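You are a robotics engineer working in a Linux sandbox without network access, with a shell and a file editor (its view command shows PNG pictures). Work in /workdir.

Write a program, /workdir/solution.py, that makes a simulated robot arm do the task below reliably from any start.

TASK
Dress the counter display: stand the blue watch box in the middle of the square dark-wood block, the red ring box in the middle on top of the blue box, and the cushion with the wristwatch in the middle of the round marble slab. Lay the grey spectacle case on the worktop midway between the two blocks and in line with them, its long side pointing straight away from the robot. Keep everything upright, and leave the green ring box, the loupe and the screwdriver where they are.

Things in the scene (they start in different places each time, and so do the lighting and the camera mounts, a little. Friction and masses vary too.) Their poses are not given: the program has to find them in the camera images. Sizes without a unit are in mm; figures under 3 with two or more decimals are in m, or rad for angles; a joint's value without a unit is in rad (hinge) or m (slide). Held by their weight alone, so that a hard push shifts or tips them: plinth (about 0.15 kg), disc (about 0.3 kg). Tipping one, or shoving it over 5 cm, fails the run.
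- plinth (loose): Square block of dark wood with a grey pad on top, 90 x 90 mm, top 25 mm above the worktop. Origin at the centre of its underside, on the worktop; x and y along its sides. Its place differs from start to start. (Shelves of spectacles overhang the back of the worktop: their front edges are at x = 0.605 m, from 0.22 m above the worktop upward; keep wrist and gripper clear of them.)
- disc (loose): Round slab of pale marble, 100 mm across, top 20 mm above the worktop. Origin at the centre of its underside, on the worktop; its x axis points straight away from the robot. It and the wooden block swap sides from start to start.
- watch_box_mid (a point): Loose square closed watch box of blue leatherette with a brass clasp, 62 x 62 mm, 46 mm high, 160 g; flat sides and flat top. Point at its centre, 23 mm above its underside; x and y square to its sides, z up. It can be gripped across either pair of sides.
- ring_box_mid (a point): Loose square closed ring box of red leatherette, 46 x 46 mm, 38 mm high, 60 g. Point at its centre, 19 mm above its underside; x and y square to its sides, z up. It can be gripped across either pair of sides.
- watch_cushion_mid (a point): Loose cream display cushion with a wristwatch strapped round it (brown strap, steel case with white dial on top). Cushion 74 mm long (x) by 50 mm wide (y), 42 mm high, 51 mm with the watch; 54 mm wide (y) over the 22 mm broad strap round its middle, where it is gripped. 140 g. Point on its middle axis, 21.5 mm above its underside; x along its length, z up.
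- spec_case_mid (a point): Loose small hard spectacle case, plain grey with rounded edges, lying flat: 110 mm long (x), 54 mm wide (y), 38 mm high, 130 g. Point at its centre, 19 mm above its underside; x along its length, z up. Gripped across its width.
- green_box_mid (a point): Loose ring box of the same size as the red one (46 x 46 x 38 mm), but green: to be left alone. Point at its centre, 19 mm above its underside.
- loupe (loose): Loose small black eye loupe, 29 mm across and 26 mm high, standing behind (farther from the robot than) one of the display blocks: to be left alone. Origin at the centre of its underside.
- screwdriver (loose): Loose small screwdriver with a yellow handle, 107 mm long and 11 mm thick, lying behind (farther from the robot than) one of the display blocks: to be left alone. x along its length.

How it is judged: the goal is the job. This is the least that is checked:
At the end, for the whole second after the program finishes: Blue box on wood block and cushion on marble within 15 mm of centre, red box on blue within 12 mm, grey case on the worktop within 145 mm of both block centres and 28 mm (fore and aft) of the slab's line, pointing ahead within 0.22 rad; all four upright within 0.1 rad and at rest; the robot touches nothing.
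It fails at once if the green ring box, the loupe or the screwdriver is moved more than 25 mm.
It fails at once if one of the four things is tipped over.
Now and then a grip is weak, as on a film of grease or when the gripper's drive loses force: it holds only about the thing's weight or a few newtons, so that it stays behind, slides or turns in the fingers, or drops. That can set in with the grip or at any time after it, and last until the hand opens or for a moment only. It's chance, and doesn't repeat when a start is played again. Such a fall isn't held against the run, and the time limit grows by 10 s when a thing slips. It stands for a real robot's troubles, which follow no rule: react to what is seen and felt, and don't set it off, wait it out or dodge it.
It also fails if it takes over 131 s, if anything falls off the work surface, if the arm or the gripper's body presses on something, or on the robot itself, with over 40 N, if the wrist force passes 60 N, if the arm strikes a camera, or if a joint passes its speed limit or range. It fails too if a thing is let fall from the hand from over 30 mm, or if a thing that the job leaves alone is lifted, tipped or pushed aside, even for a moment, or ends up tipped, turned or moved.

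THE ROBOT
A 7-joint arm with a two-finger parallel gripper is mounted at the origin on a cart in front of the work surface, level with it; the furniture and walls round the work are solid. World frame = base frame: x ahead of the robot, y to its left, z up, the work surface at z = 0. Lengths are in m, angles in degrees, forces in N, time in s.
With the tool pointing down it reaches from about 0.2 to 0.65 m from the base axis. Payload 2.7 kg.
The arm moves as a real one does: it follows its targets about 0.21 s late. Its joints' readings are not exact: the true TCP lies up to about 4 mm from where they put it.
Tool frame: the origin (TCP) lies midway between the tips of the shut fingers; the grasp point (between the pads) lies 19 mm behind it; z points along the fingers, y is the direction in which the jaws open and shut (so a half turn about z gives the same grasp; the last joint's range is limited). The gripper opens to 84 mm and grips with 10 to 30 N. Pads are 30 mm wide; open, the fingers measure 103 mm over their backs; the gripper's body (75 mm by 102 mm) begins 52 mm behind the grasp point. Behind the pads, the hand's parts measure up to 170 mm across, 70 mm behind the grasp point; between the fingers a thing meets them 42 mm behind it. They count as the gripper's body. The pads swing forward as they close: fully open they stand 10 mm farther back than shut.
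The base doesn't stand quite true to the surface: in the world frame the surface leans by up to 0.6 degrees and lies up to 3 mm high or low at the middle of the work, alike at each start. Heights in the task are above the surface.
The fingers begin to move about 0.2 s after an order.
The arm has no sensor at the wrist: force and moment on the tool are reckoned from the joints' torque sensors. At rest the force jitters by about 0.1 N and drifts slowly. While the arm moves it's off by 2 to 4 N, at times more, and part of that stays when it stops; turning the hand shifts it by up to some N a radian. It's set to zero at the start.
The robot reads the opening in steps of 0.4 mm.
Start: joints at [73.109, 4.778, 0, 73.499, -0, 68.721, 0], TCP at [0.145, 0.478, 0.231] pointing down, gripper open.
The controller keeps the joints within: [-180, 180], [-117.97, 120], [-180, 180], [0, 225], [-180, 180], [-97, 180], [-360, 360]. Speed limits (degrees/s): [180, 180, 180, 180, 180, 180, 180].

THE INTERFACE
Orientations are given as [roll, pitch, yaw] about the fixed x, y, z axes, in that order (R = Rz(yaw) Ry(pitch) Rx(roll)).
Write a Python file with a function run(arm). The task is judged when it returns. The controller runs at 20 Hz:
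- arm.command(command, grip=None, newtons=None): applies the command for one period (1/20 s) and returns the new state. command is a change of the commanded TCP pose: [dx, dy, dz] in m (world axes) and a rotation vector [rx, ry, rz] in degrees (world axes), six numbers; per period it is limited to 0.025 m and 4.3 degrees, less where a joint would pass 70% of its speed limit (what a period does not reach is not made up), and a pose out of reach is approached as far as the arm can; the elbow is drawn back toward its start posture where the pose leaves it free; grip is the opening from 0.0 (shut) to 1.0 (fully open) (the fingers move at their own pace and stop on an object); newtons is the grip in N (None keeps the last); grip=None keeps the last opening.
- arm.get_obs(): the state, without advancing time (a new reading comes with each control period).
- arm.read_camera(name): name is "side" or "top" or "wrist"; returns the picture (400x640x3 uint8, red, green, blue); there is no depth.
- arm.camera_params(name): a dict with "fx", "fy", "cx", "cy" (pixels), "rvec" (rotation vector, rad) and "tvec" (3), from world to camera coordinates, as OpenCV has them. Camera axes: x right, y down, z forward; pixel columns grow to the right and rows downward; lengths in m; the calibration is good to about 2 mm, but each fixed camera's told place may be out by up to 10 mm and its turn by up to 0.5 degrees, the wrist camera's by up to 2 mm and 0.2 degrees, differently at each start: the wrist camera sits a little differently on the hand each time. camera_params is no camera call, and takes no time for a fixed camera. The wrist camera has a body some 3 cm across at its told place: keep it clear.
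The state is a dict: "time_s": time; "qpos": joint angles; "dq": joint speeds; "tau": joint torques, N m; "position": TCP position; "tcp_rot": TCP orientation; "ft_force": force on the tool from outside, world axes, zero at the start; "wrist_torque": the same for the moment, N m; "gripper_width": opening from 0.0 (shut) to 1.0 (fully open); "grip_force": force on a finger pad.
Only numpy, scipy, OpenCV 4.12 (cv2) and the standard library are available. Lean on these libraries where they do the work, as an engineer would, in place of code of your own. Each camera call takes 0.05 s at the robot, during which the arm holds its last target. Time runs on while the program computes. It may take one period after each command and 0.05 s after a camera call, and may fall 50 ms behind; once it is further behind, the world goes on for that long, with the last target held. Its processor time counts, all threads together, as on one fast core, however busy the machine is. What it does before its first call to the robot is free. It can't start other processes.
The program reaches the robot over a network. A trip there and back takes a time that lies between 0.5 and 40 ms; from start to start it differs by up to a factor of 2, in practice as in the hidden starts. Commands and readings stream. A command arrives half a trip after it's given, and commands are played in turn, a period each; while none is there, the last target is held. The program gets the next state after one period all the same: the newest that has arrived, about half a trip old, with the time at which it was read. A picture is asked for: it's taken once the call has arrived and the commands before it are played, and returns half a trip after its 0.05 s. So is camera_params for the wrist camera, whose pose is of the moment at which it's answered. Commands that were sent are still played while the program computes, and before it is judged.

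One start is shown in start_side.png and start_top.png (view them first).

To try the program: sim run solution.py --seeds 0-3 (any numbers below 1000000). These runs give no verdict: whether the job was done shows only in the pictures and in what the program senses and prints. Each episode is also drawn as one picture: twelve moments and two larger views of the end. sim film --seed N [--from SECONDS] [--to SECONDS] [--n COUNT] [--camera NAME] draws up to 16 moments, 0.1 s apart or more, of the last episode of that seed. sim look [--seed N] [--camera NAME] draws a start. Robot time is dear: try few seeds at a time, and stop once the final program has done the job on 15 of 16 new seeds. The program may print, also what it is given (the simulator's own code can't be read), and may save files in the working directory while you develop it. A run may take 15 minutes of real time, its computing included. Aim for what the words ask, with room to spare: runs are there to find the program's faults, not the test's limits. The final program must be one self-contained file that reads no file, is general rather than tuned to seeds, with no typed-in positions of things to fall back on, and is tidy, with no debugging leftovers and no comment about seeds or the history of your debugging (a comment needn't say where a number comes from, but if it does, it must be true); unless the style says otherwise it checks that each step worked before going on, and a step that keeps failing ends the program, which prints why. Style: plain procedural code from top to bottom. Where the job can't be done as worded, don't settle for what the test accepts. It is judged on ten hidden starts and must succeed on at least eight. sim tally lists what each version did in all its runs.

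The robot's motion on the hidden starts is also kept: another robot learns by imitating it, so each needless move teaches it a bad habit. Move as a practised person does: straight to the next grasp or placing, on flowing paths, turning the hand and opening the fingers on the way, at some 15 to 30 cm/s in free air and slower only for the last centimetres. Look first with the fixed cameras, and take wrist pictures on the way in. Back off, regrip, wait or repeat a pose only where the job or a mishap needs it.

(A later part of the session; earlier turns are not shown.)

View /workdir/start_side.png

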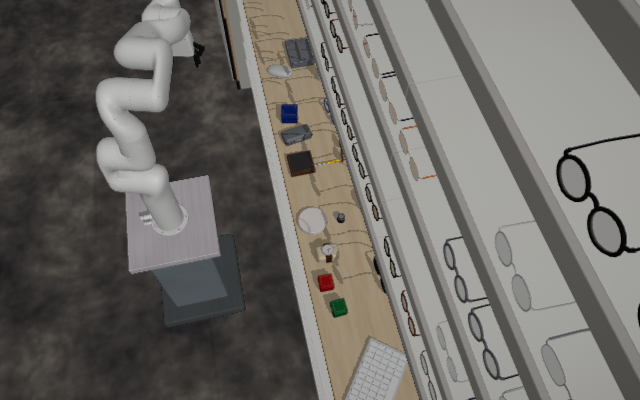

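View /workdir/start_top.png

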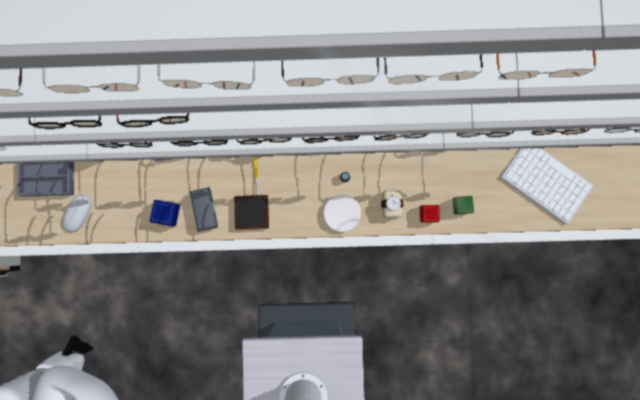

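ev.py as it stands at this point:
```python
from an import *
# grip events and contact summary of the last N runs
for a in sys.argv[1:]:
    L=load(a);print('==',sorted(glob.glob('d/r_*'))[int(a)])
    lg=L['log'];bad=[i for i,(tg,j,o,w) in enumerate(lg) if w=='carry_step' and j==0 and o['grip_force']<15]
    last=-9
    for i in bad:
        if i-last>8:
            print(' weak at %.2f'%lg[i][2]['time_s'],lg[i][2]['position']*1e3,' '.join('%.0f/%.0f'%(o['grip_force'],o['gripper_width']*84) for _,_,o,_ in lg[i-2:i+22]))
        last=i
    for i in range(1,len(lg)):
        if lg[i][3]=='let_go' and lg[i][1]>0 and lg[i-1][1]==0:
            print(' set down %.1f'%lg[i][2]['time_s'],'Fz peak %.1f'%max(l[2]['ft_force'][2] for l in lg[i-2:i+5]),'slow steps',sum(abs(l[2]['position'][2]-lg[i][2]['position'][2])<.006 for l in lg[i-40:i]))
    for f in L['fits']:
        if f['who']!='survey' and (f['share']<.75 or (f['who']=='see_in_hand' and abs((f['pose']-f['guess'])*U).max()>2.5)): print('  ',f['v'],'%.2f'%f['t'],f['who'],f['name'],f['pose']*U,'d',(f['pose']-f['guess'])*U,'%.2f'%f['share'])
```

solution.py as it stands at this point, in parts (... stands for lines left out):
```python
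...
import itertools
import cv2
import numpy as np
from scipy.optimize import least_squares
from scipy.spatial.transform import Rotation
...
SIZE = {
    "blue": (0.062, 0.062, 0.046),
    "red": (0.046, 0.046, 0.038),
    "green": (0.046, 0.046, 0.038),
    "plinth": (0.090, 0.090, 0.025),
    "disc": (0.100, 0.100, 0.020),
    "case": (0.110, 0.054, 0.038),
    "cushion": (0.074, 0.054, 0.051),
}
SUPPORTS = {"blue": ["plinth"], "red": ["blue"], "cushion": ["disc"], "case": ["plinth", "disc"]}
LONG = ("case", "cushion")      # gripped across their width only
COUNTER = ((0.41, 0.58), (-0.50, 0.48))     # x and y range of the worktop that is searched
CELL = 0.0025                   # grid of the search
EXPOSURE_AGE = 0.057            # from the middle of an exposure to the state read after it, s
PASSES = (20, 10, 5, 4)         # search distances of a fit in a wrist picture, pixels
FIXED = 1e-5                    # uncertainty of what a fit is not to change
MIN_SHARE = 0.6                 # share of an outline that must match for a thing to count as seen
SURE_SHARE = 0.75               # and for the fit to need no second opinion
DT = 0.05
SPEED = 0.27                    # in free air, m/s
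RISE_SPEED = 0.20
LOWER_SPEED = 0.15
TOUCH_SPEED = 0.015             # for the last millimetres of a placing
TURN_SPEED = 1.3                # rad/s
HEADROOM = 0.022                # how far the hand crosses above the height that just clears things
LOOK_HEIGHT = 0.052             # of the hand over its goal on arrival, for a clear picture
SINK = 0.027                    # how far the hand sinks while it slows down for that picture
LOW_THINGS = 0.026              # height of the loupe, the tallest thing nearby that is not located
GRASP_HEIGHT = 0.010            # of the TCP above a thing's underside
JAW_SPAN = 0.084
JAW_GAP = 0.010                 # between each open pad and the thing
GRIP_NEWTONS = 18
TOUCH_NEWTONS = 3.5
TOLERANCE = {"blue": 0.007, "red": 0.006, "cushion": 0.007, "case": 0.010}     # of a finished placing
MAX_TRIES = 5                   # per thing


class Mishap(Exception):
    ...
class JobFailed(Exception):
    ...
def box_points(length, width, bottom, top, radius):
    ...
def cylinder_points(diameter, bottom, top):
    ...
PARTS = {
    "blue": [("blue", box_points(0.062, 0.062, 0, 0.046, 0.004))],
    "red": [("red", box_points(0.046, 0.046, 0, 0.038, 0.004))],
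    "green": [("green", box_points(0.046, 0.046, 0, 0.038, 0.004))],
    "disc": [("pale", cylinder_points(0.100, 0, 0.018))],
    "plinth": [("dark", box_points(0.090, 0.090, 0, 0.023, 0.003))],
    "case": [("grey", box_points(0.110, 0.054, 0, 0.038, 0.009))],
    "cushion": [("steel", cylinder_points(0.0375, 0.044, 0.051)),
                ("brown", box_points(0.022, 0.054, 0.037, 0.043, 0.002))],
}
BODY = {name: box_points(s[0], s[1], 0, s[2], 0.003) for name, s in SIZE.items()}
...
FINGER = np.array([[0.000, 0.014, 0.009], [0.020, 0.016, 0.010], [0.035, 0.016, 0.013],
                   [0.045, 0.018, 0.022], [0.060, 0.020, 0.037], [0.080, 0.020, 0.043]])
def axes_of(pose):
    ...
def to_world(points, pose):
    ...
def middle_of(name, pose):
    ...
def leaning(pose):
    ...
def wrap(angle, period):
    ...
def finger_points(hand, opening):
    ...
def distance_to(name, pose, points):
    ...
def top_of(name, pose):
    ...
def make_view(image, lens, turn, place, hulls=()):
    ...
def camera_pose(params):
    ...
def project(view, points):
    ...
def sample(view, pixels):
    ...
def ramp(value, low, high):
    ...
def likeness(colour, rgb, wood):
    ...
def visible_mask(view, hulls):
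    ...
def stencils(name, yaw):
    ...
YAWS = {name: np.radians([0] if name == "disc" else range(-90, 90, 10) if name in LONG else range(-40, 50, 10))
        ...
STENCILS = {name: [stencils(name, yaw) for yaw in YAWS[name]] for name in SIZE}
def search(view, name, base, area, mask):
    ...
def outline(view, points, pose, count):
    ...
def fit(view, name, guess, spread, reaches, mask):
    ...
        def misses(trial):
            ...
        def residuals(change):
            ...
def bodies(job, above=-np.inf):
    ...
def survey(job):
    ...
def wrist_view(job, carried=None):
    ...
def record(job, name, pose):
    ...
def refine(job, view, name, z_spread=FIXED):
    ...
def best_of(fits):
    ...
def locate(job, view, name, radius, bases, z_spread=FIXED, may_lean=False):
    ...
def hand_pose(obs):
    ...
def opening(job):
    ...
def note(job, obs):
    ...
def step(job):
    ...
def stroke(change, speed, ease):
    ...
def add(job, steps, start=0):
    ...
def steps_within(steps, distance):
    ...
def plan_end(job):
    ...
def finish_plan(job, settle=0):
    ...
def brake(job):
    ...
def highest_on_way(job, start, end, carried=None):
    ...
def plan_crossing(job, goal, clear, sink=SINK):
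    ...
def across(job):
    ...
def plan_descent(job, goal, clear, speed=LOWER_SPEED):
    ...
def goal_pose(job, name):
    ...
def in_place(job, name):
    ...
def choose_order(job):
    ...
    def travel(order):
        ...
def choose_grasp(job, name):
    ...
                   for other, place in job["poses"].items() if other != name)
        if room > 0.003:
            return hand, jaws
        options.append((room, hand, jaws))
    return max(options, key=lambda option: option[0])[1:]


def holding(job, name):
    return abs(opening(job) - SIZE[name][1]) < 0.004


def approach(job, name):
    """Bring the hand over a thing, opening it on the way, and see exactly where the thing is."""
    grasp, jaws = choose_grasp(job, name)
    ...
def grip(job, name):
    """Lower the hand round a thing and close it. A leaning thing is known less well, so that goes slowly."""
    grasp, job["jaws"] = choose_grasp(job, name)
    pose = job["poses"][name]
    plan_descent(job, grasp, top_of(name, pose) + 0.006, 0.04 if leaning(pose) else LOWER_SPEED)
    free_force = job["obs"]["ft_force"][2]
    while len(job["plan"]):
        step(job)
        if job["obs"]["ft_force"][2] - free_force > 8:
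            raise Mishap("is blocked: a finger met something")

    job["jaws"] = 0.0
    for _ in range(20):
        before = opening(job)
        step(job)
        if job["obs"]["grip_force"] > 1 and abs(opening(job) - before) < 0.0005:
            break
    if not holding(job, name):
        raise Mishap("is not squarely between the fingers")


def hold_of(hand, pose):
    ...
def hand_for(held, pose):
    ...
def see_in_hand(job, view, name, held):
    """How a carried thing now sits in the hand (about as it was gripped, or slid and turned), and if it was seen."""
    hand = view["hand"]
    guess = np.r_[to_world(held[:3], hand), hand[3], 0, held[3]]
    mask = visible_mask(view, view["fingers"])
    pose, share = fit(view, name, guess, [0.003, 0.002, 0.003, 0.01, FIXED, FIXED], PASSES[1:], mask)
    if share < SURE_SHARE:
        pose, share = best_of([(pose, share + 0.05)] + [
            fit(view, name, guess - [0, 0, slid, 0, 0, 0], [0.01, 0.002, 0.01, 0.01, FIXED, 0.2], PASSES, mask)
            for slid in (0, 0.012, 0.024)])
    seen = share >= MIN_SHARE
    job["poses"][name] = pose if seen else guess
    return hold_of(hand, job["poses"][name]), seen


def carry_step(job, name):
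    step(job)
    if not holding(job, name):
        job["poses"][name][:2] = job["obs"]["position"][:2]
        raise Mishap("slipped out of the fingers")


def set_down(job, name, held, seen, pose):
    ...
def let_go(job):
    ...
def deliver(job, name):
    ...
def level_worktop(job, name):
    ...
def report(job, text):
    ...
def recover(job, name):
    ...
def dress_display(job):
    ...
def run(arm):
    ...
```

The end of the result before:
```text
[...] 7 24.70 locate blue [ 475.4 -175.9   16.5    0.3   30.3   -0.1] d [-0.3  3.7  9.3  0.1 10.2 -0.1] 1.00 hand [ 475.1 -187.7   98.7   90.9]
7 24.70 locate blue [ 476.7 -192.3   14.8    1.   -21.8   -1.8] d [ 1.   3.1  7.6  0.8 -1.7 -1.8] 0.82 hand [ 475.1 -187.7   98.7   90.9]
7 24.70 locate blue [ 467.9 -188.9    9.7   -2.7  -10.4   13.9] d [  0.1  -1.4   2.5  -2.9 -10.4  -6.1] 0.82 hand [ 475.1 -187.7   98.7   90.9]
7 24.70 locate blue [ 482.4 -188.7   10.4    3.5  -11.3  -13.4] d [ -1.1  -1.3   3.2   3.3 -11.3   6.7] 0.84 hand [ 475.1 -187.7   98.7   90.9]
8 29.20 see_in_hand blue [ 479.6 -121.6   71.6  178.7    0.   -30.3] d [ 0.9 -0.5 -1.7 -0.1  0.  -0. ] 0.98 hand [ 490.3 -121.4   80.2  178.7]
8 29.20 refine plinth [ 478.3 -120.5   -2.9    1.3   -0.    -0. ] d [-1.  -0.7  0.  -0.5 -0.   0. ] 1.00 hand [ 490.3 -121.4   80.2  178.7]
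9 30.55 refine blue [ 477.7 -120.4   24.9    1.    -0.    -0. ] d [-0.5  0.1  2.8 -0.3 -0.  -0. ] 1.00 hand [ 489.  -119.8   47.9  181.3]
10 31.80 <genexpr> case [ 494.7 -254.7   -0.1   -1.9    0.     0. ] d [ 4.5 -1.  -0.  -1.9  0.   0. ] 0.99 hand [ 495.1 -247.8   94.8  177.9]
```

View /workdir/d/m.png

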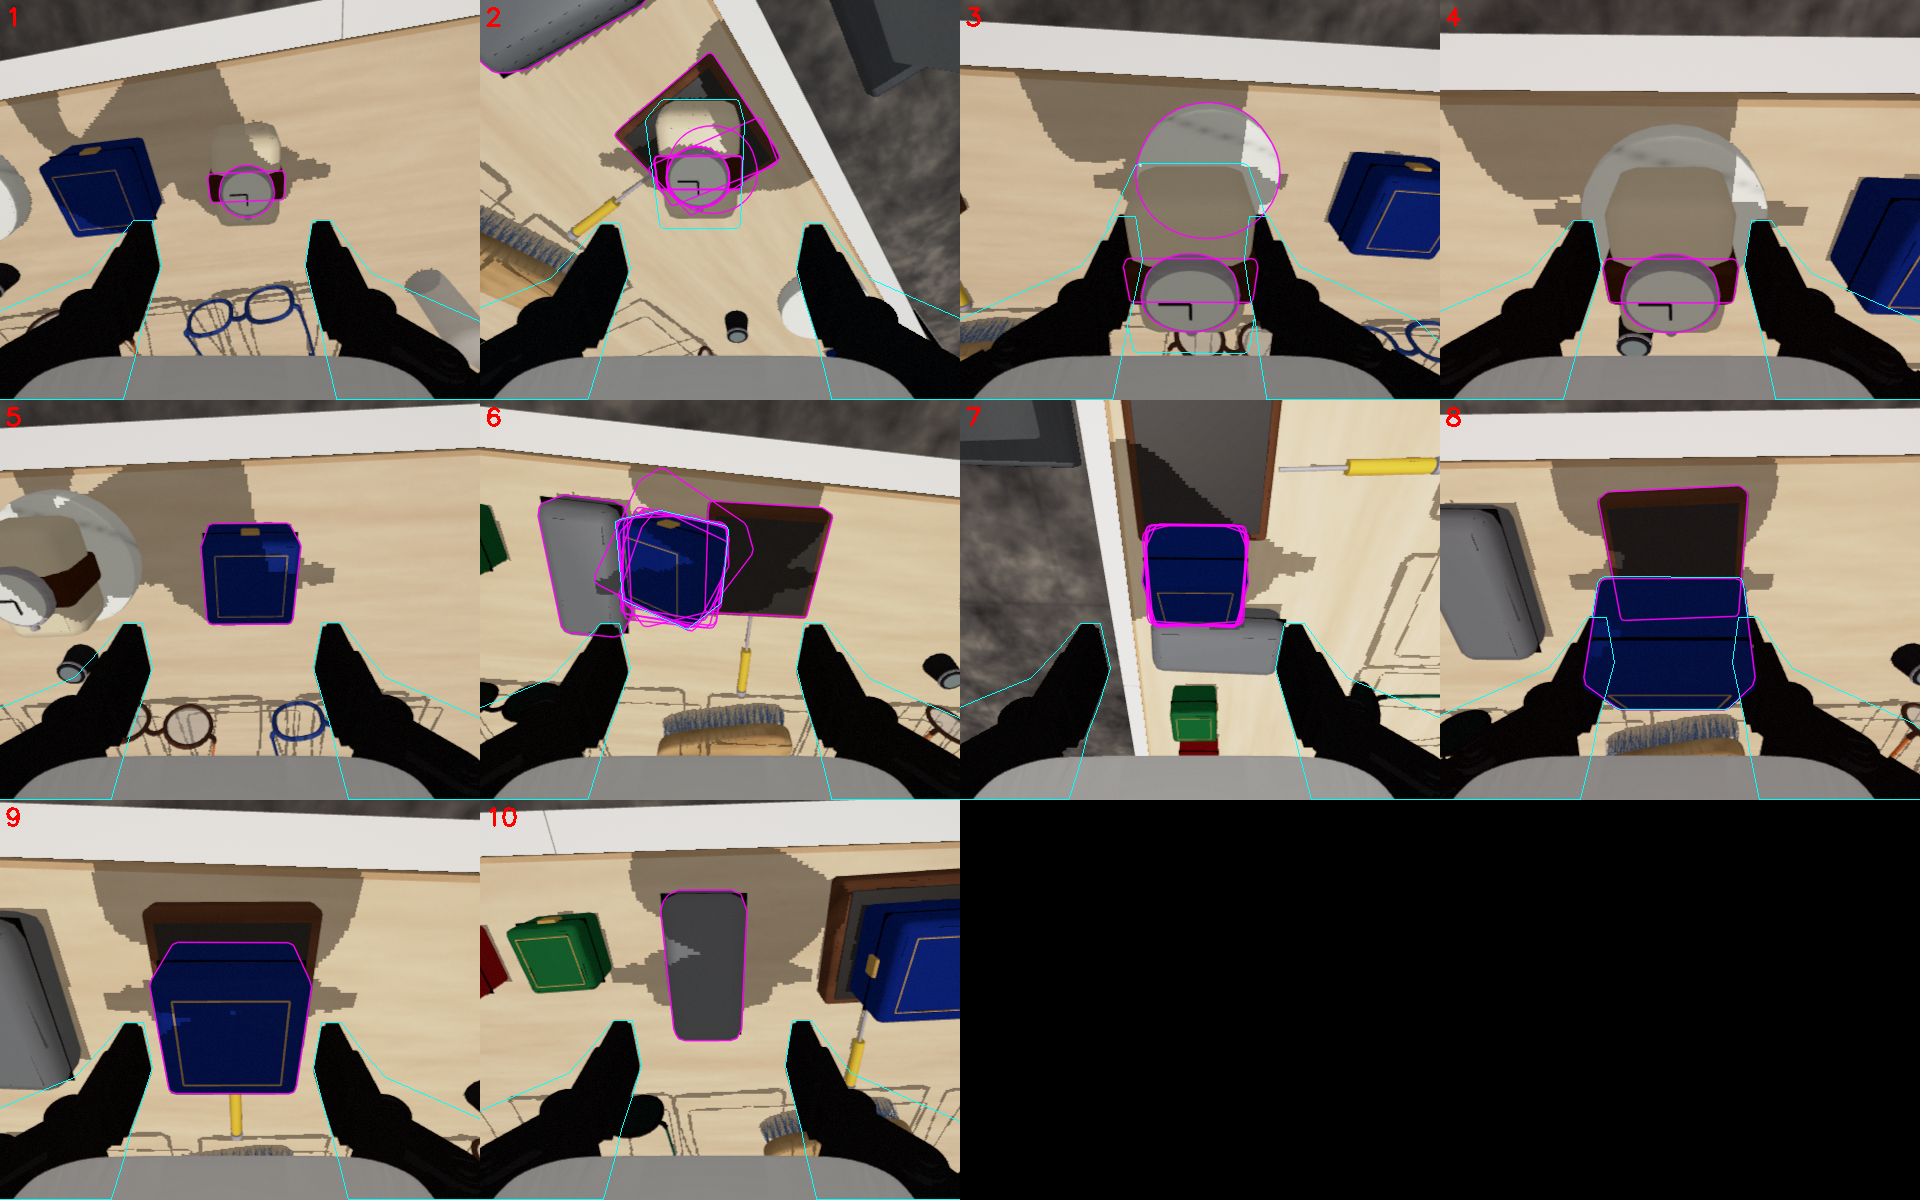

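```bash
cd /workdir; mk(){ (cat solution.py; echo "STAGE=$1"; cat stage.py devtail.py) > st.py; }
mk "{'case':('disc',0,.058,.024,0),'red':('green',.01,.065,.012,30)}"; sim run st.py --seeds 6 | grep -v drawn; python3 an.py -1 | grep -v survey 
```

View /workdir/d/m.png

```text
seed 6: ran (29.15 s, 1.13 s of it while the program computed)
  peaks (forces smoothed over 0.04 s; joint_speed as a share of its limit): {'wrist_N': 4.14, 'joint_speed': 0.51}
  printed:
    7.6 s: the case STAGED
    12.2 s: the case is not squarely between the fingers
    16.7 s: the case is not squarely between the fingers
    21.2 s: the case is not squarely between the fingers
    25.8 s: the case is not squarely between the fingers
    Stopped: the case is still not in place after 5 tries.
    blue [ 11.7 365.1 -25. ] red [ -13.2 -698.6  -46. ] cushion [  13.  -377.6  -20. ] case [ 5.7 58.8  9.7] d/r_1799219509269.pkl
1 run
1 2.38 <genexpr> case [495.5 354.2  -0.  -11.7  -0.    0. ] d [ 6.7 -1.6 -0.  -1.7 -0.   0. ] 0.97 hand [485.1 351.6  90.8 166.7]
2 8.43 <genexpr> case [488.2  60.4   8.6   0.2   0.    0. ] d [3.2 1.2 8.6 0.2 0.  0. ] 0.75 hand [487.6  89.9 108.5 180. ]
2 8.43 <genexpr> case [488.   60.7   9.5   0.2   0.    0. ] d [ 10.6  -6.  -15.5   0.2   0.    0. ] 0.76 hand [487.6  89.9 108.5 180. ]
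2 8.43 <genexpr> case [469.7  64.   20.6  -1.1   0.    0. ] d [  2.3  -7.6 -29.4   8.9   0.    0. ] 0.44 hand [487.6  89.9 108.5 180. ]
2 8.43 <genexpr> case [433.8  91.1  80.9 -36.8   0.    0. ] d [-6.1  1.9 10.9  3.2  0.   0. ] 0.21 hand [487.6  89.9 108.5 180. ]
2 8.43 locate case [488.9  69.4  11.1   0.4  31.5  -1.2] d [ 0.9  8.8  1.6  0.3 31.5 -1.2] 0.88 hand [487.6  89.9 108.5 180. ]
2 8.43 locate case [488.8  69.7  11.5   0.6  33.3  -1.5] d [ 0.8  2.6  0.8  0.4 13.3 -1.5] 0.86 hand [487.6  89.9 108.5 180. ]
2 8.43 locate case [487.9  52.8  11.5  -0.2 -20.5   0.4] d [-0.1 -1.3  0.8 -0.3 -0.5  0.4] 0.78 hand [487.6  89.9 108.5 180. ]
2 8.43 locate case [488.1  64.6   8.2  -0.6  12.7   2. ] d [  6.6   4.   -2.4  -0.8  12.7 -18. ] 0.81 hand [487.6  89.9 108.5 180. ]
2 8.43 locate case [489.1  69.4  10.8   0.8  31.8  -1.9] d [-5.4  8.7  0.1  0.6 31.8 18.1] 0.88 hand [487.6  89.9 108.5 180. ]
2 8.43 refine disc [487.9 129.   -0.    9.1  -0.    0. ] d [ 0.5 -0.7 -0.   8.7 -0.  -0. ] 0.84 hand [487.6  89.9 108.5 180. ]
3 9.81 <genexpr> case [488.3  59.9  11.   -0.1   0.    0. ] d [ 4.4  0.4 -0.1 -0.1  0.   0. ] 0.72 hand [488.3  59.5  83.8 180.4]
3 9.81 locate case [489.4  69.   11.    0.4  27.5  -1.4] d [ 1.1  9.1  0.   0.5 27.5 -1.4] 0.88 hand [488.3  59.5  83.8 180.4]
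3 9.81 locate case [489.5  70.1  11.5   0.7  32.7  -2.1] d [ 1.2  3.7 -0.7  0.7 12.6 -2.1] 0.86 hand [488.3  59.5  83.8 180.4]
3 9.81 locate case [488.7  53.6  10.8  -0.2 -17.4  -0.2] d [ 0.4  0.3 -1.3 -0.2  2.7 -0.2] 0.74 hand [488.3  59.5  83.8 180.4]
3 9.81 locate case [485.3  61.7  13.2  -0.8   3.7   7.3] d [  3.5   1.9   1.   -0.8   3.7 -12.8] 0.79 hand [488.3  59.5  83.8 180.4]
3 9.81 locate case [489.7  69.5  11.    0.8  30.1  -2.5] d [-5.1  9.7 -1.2  0.9 30.1 17.6] 0.88 hand [488.3  59.5  83.8 180.4]
4 13.52 <genexpr> case [488.1  60.4  11.9   0.1   0.    0. ] d [ 1.2  1.4 11.9  0.1  0.   0. ] 0.76 hand [490.2  68.9 105.6 180.4]
4 13.52 <genexpr> case [487.9  60.5  12.5  -0.    0.    0. ] d [  8.5  -3.5 -12.5  -0.    0.    0. ] 0.75 hand [490.2  68.9 105.6 180.4]
4 13.52 <genexpr> case [477.2  61.4  20.7  -2.5   0.    0. ] d [ 10.3  -2.5 -29.3  17.5   0.    0. ] 0.42 hand [490.2  68.9 105.6 180.4]
4 13.52 <genexpr> case [439.8  73.5  72.   -0.2   0.    0. ] d [-2.1 -0.5  2.   9.8  0.   0. ] 0.36 hand [490.2  68.9 105.6 180.4]
4 13.52 locate case [488.7  67.   10.2  -0.   20.3   0.5] d [ 0.7  6.6 -1.7 -0.1 20.3  0.5] 0.86 hand [490.2  68.9 105.6 180.4]
4 13.52 locate case [489.1  70.2  11.7   0.7  32.9  -1.5] d [ 1.1  3.3 -1.4  0.6 12.9 -1.5] 0.86 hand [490.2  68.9 105.6 180.4]
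4 13.52 locate case [488.1  53.2  11.2   0.2 -19.7   0.9] d [-0.  -0.7 -1.9  0.1  0.3  0.9] 0.78 hand [490.2  68.9 105.6 180.4]
4 13.52 locate case [485.2  61.5  13.7  -0.8   1.9   7.6] d [  3.7   1.2   0.7  -0.9   1.9 -12.5] 0.79 hand [490.2  68.9 105.6 180.4]
4 13.52 locate case [489.3  69.1  10.7   0.7  28.3  -1.8] d [-5.3  8.8 -2.4  0.6 28.3 18.2] 0.86 hand [490.2  68.9 105.6 180.4]
4 13.52 refine disc [488.1 129.4  -0.   10.7  -0.    0. ] d [ 0.2  0.4 -0.   1.6 -0.   0. ] 0.81 hand [490.2  68.9 105.6 180.4]
5 18.04 <genexpr> case [488.6  60.5  11.7   0.    0.    0. ] d [ 2.4  0.9 11.7  0.   0.   0. ] 0.75 hand [489.5  67.1 105.7 180. ]
5 18.04 <genexpr> case [488.4  60.6  12.7  -0.1   0.    0. ] d [  9.7  -3.9 -12.3  -0.1   0.    0. ] 0.75 hand [489.5  67.1 105.7 180. ]
5 18.04 <genexpr> case [480.5  60.9  14.1   0.    0.    0. ] d [ 16.7  -6.1 -35.9  10.    0.    0. ] 0.54 hand [489.5  67.1 105.7 180. ]
5 18.04 <genexpr> case [450.   73.8  59.2 -25.1   0.   -0. ] d [  3.8   1.8 -10.8   4.9   0.   -0. ] 0.21 hand [489.5  67.1 105.7 180. ]
5 18.04 locate case [489.3  67.6  10.3  -0.1  21.5   0.5] d [ 0.7  7.1 -1.4 -0.1 21.5  0.5] 0.88 hand [489.5  67.1 105.7 180. ]
5 18.04 locate case [489.7  70.3  11.3   0.8  33.1  -1.7] d [ 1.2  3.3 -1.5  0.7 13.1 -1.7] 0.88 hand [489.5  67.1 105.7 180. ]
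5 18.04 locate case [489.4  52.8   9.9   0.1 -21.1  -0.5] d [ 0.8 -1.2 -2.9  0.  -1.  -0.5] 0.74 hand [489.5  67.1 105.7 180. ]
5 18.04 locate case [488.5  66.1  11.2  -0.4  16.3   2.3] d [  6.4   5.6  -1.6  -0.4  16.3 -17.8] 0.85 hand [489.5  67.1 105.7 180. ]
5 18.04 locate case [489.8  69.4  10.6   0.7  28.8  -1.7] d [-5.3  9.  -2.2  0.6 28.8 18.3] 0.86 hand [489.5  67.1 105.7 180. ]
5 18.04 refine disc [488.2 129.5  -0.    9.4  -0.    0. ] d [ 0.   0.1 -0.  -1.2 -0.   0. ] 0.78 hand [489.5  67.1 105.7 180. ]
6 22.57 <genexpr> case [489.   60.6  11.3   0.1   0.    0. ] d [ 2.2  0.5 11.3  0.1  0.   0. ] 0.75 hand [490.1  67.6 105.2 179.9]
6 22.57 <genexpr> case [488.9  60.7  12.3  -0.1   0.    0. ] d [  9.6  -4.3 -12.7  -0.1   0.    0. ] 0.76 hand [490.1  67.6 105.2 179.9]
6 22.57 <genexpr> case [477.   61.5  16.3  -0.5   0.    0. ] d [ 17.7  -8.6 -33.7  -0.5   0.    0. ] 0.46 hand [490.1  67.6 105.2 179.9]
6 22.57 <genexpr> case [444.3  73.6  66.1 -24.6   0.   -0. ] d [ 2.5 -1.4 -3.9  5.4  0.  -0. ] 0.21 hand [490.1  67.6 105.2 179.9]
6 22.57 locate case [489.7  67.6   9.8   0.   21.3   0.3] d [ 0.8  6.8 -2.5  0.1 21.3  0.3] 0.86 hand [490.1  67.6 105.2 179.9]
6 22.57 locate case [490.1  70.3  10.9   0.7  32.5  -1.6] d [ 1.2  3.1 -2.5  0.8 12.5 -1.6] 0.88 hand [490.1  67.6 105.2 179.9]
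6 22.57 locate case [489.   53.4  10.6   0.1 -19.9   0.7] d [ 0.1 -0.8 -2.8  0.2  0.2  0.7] 0.76 hand [490.1  67.6 105.2 179.9]
6 22.57 locate case [485.8  62.1  14.   -0.9   2.5   7.8] d [  3.5   1.4   0.6  -0.8   2.5 -12.3] 0.80 hand [490.1  67.6 105.2 179.9]
6 22.57 locate case [490.3  69.3  10.1   0.8  27.9  -2.1] d [-5.1  8.6 -3.3  0.9 27.9 18. ] 0.88 hand [490.1  67.6 105.2 179.9]
6 22.57 refine disc [488.  129.6  -0.   10.2  -0.    0. ] d [-0.2  0.1 -0.   0.8 -0.   0. ] 0.80 hand [490.1  67.6 105.2 179.9]
7 27.12 <genexpr> case [489.3  60.3  11.2   0.2   0.    0. ] d [ 1.7 -0.  11.2  0.2  0.   0. ] 0.75 hand [490.9  70.1 105.2 180.7]
7 27.12 <genexpr> case [489.2  60.5  12.3   0.1   0.    0. ] d [  9.1  -4.8 -12.7   0.1   0.    0. ] 0.78 hand [490.9  70.1 105.2 180.7]
7 27.12 <genexpr> case [481.   60.8  13.9   0.1   0.    0. ] d [ 15.9  -7.1 -36.1  10.1   0.    0. ] 0.54 hand [490.9  70.1 105.2 180.7]
7 27.12 <genexpr> case [445.4  72.   64.8 -22.    0.    0. ] d [ 5.3 -3.4 -5.2  8.   0.   0. ] 0.20 hand [490.9  70.1 105.2 180.7]
7 27.12 locate case [489.9  66.7   9.7   0.1  19.6   0.7] d [ 0.7  6.2 -2.6  0.  19.6  0.7] 0.88 hand [490.9  70.1 105.2 180.7]
7 27.12 locate case [490.4  69.8  10.9   0.8  32.2  -1.5] d [ 1.2  2.8 -2.6  0.8 12.1 -1.5] 0.88 hand [490.9  70.1 105.2 180.7]
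7 27.12 locate case [489.9  52.6   9.8   0.2 -20.9  -0.3] d [ 0.8 -1.4 -3.6  0.1 -0.9 -0.3] 0.74 hand [490.9  70.1 105.2 180.7]
7 27.12 locate case [489.   65.4  10.7  -0.3  14.8   2.7] d [  6.4   4.9  -2.8  -0.4  14.8 -17.4] 0.85 hand [490.9  70.1 105.2 180.7]
7 27.12 locate case [490.4  69.   10.3   0.7  27.7  -1.3] d [-5.3  8.5 -3.2  0.7 27.7 18.7] 0.88 hand [490.9  70.1 105.2 180.7]
7 27.12 refine disc [487.8 129.7  -0.   10.8  -0.    0. ] d [-0.2  0.2 -0.   0.6 -0.  -0. ] 0.81 hand [490.9  70.1 105.2 180.7]
```

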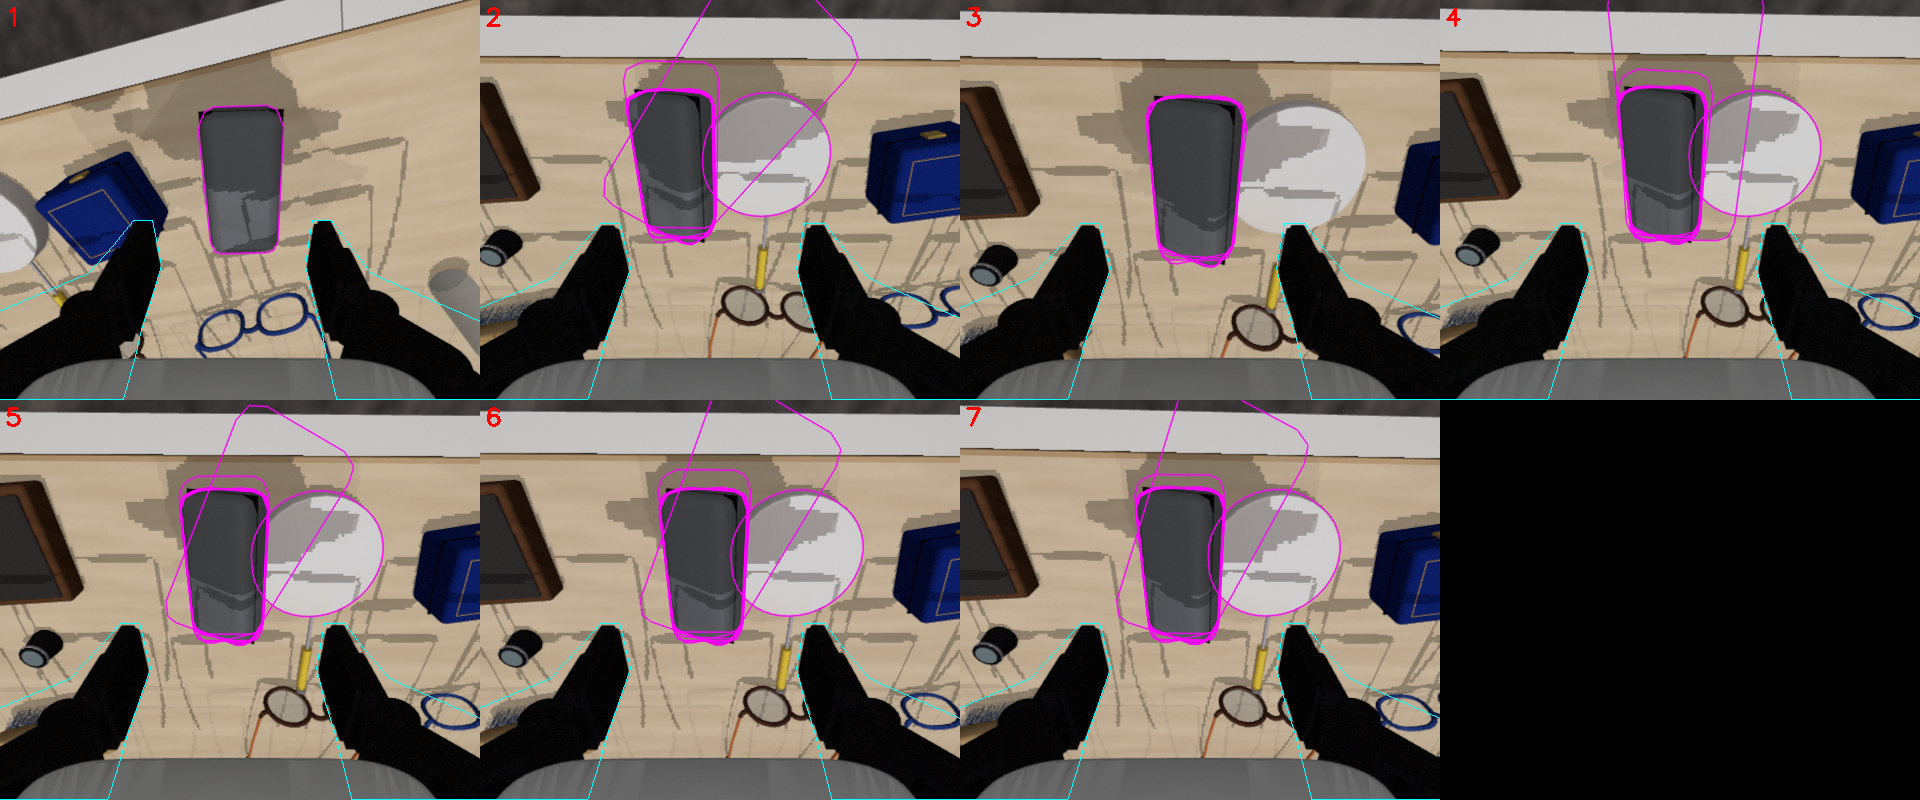

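```bash
cd /workdir; python3 - <<'E'
s=open('solution.py').read()
def rep(a,b,n=1):
    global s
    assert s.count(a)==n,(a,s.count(a))
    s=s.replace(a,b)
rep('''def holding(job, name):
    return abs(opening(job) - SIZE[name][1]) < 0.004''','''def holding(job, name, slack=0.004):
    """Whether the opening is the thing's width, or at most `slack` more."""
    return -0.004 < opening(job) - SIZE[name][1] < slack''')
rep('''    if not holding(job, name):
        raise Mishap("is not squarely''','''    if not holding(job, name, ASKEW if leaning(pose) else 0.004):
        raise Mishap("is not squarely''')
rep('''    if not holding(job, name):
        job["poses"]''','''    if not holding(job, name, JAW_SPAN):
        job["poses"]''')
rep('seen = share >= MIN_SHARE','seen = share >= MIN_SHARE and holding(job, name)')
rep('GRIP_NEWTONS = 18','ASKEW = 0.015                   # extra width of a leaning thing gripped across its corners\nGRIP_NEWTONS = 18')
open('solution.py','w').write(s)
E
mk(){ (cat solution.py; echo "STAGE=$1"; cat stage.py devtail.py) > st.py; }
mk "{'case':('disc',0,.058,.024,0),'red':('green',.01,.065,.012,30)}"; sim run st.py --seeds 6 ; python3 ev.py -1 | grep "set down"; python3 an.py -1 | grep "refine\|see_in" 
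```

View /workdir/d/m.png

```text
seed 6: ran (42.93 s, 0.45 s of it while the program computed)
  peaks (forces smoothed over 0.04 s; joint_speed as a share of its limit): {'wrist_N': 12.02, 'joint_speed': 0.51}
  printed:
    7.6 s: the case STAGED
    35.3 s: the red STAGED
    The display is dressed.
    blue [ 0.2  0.2 -0. ] red [0.4 0.3 0. ] cushion [-0.   0.2  0. ] case [-1.4  7.2 -0. ] d/r_1799219562362.pkl
seed 6 drawn, picture: /workdir/pics/film_37_6.png
1 run
 set down 6.4 Fz peak 0.9 slow steps 4
 set down 14.8 Fz peak 9.8 slow steps 13
 set down 21.6 Fz peak 8.9 slow steps 11
 set down 28.0 Fz peak 10.4 slow steps 8
 set down 34.1 Fz peak 2.8 slow steps 5
 set down 40.4 Fz peak 8.1 slow steps 12
2 8.43 refine disc [487.9 128.9  -0.    8.9  -0.   -0. ] d [ 0.4 -0.8 -0.   8.5 -0.  -0. ] 0.84 hand [487.6  89.9 108.5 180. ]
4 13.12 see_in_hand case [485.8  15.6  60.  179.5  -0.    2. ] d [ 0.3  0.2 -3.8 -0.5 -0.  -0. ] 0.68 hand [484.9  15.4  70.9 180. ]
4 13.12 see_in_hand case [485.1  15.7  59.9 179.5  -0.   -0.2] d [-0.3  0.3 -3.9 -0.5 -0.  -2.1] 0.71 hand [484.9  15.4  70.9 180. ]
4 13.12 see_in_hand case [485.1  15.7  59.9 179.5  -0.   -0.1] d [-0.4  0.3  8.1 -0.5 -0.  -2.1] 0.71 hand [484.9  15.4  70.9 180. ]
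4 13.12 see_in_hand case [485.1  15.7  59.9 179.5  -0.   -0.3] d [-0.4  0.3 20.1 -0.5 -0.  -2.3] 0.72 hand [484.9  15.4  70.9 180. ]
4 13.12 refine plinth [ 478.8 -114.5    0.     3.8   -0.    -0. ] d [-1.8 -0.5  0.  -0.6 -0.  -0. ] 1.00 hand [484.9  15.4  70.9 180. ]
5 15.22 refine case [482.9  14.2  -0.8  -0.4  -0.   -0. ] d [-0.4  7.  -0.8 -0.4 -0.  -0. ] 0.97 hand [482.8   7.2  19.  180. ]
7 20.36 see_in_hand cushion [489.2 118.9  67.9 179.7  -0.   -0. ] d [ 0.9  0.   0.  -0.2 -0.  -0. ] 0.88 hand [488.3 118.8  77.8 179.9]
7 20.36 refine disc [488.2 128.2  -0.8   8.6  -0.    0. ] d [ 0.3 -0.7  0.  -0.3 -0.   0. ] 1.00 hand [488.3 118.8  77.8 179.9]
8 22.00 refine cushion [488.2 128.4  18.    0.3  -0.    0. ] d [-0.   0.2 -1.2  0.3 -0.   0. ] 0.89 hand [487.3 128.2  27.4 180. ]
10 26.85 see_in_hand blue [ 478.8 -105.6   93.5  183.7    0.     0. ] d [-0.4 -0.1  1.1 -0.1  0.   0. ] 1.00 hand [ 479.2 -105.4  102.4  183.9]
10 26.85 refine plinth [ 480.4 -114.3   -2.     3.9   -0.    -0. ] d [ 1.6  0.2  0.   0.1 -0.   0. ] 1.00 hand [ 479.2 -105.4  102.4  183.9]
11 28.39 refine blue [ 480.6 -114.1   25.8    4.    -0.    -0. ] d [ 0.2  0.2  2.8  0.1 -0.  -0. ] 1.00 hand [ 480.8 -114.2   34.8  183.9]
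13 36.12 refine green [ 475.4 -359.8    0.8   -5.2   -0.    -0. ] d [-0.5 -5.6 -0.  -7.7 -0.  -0. ] 1.00 hand [ 486.2 -270.8  108.   210. ]
14 39.24 see_in_hand red [ 481.  -123.5  121.5  186.1    0.     0. ] d [-0.4 -0.3  1.1  0.3  0.   0. ] 1.00 hand [ 481.4 -123.2  130.5  185.8]
14 39.24 refine blue [ 480.6 -114.1   25.8    3.9   -0.    -0. ] d [-0.  0. -0. -0.  0. -0.] 1.00 hand [ 481.4 -123.2  130.5  185.8]
15 40.84 refine red [ 481.  -113.8   71.1    4.1   -0.    -0. ] d [ 0.4  0.3 -0.7  0.1 -0.  -0. ] 1.00 hand [ 481.  -113.8   80.4  183.9]
```

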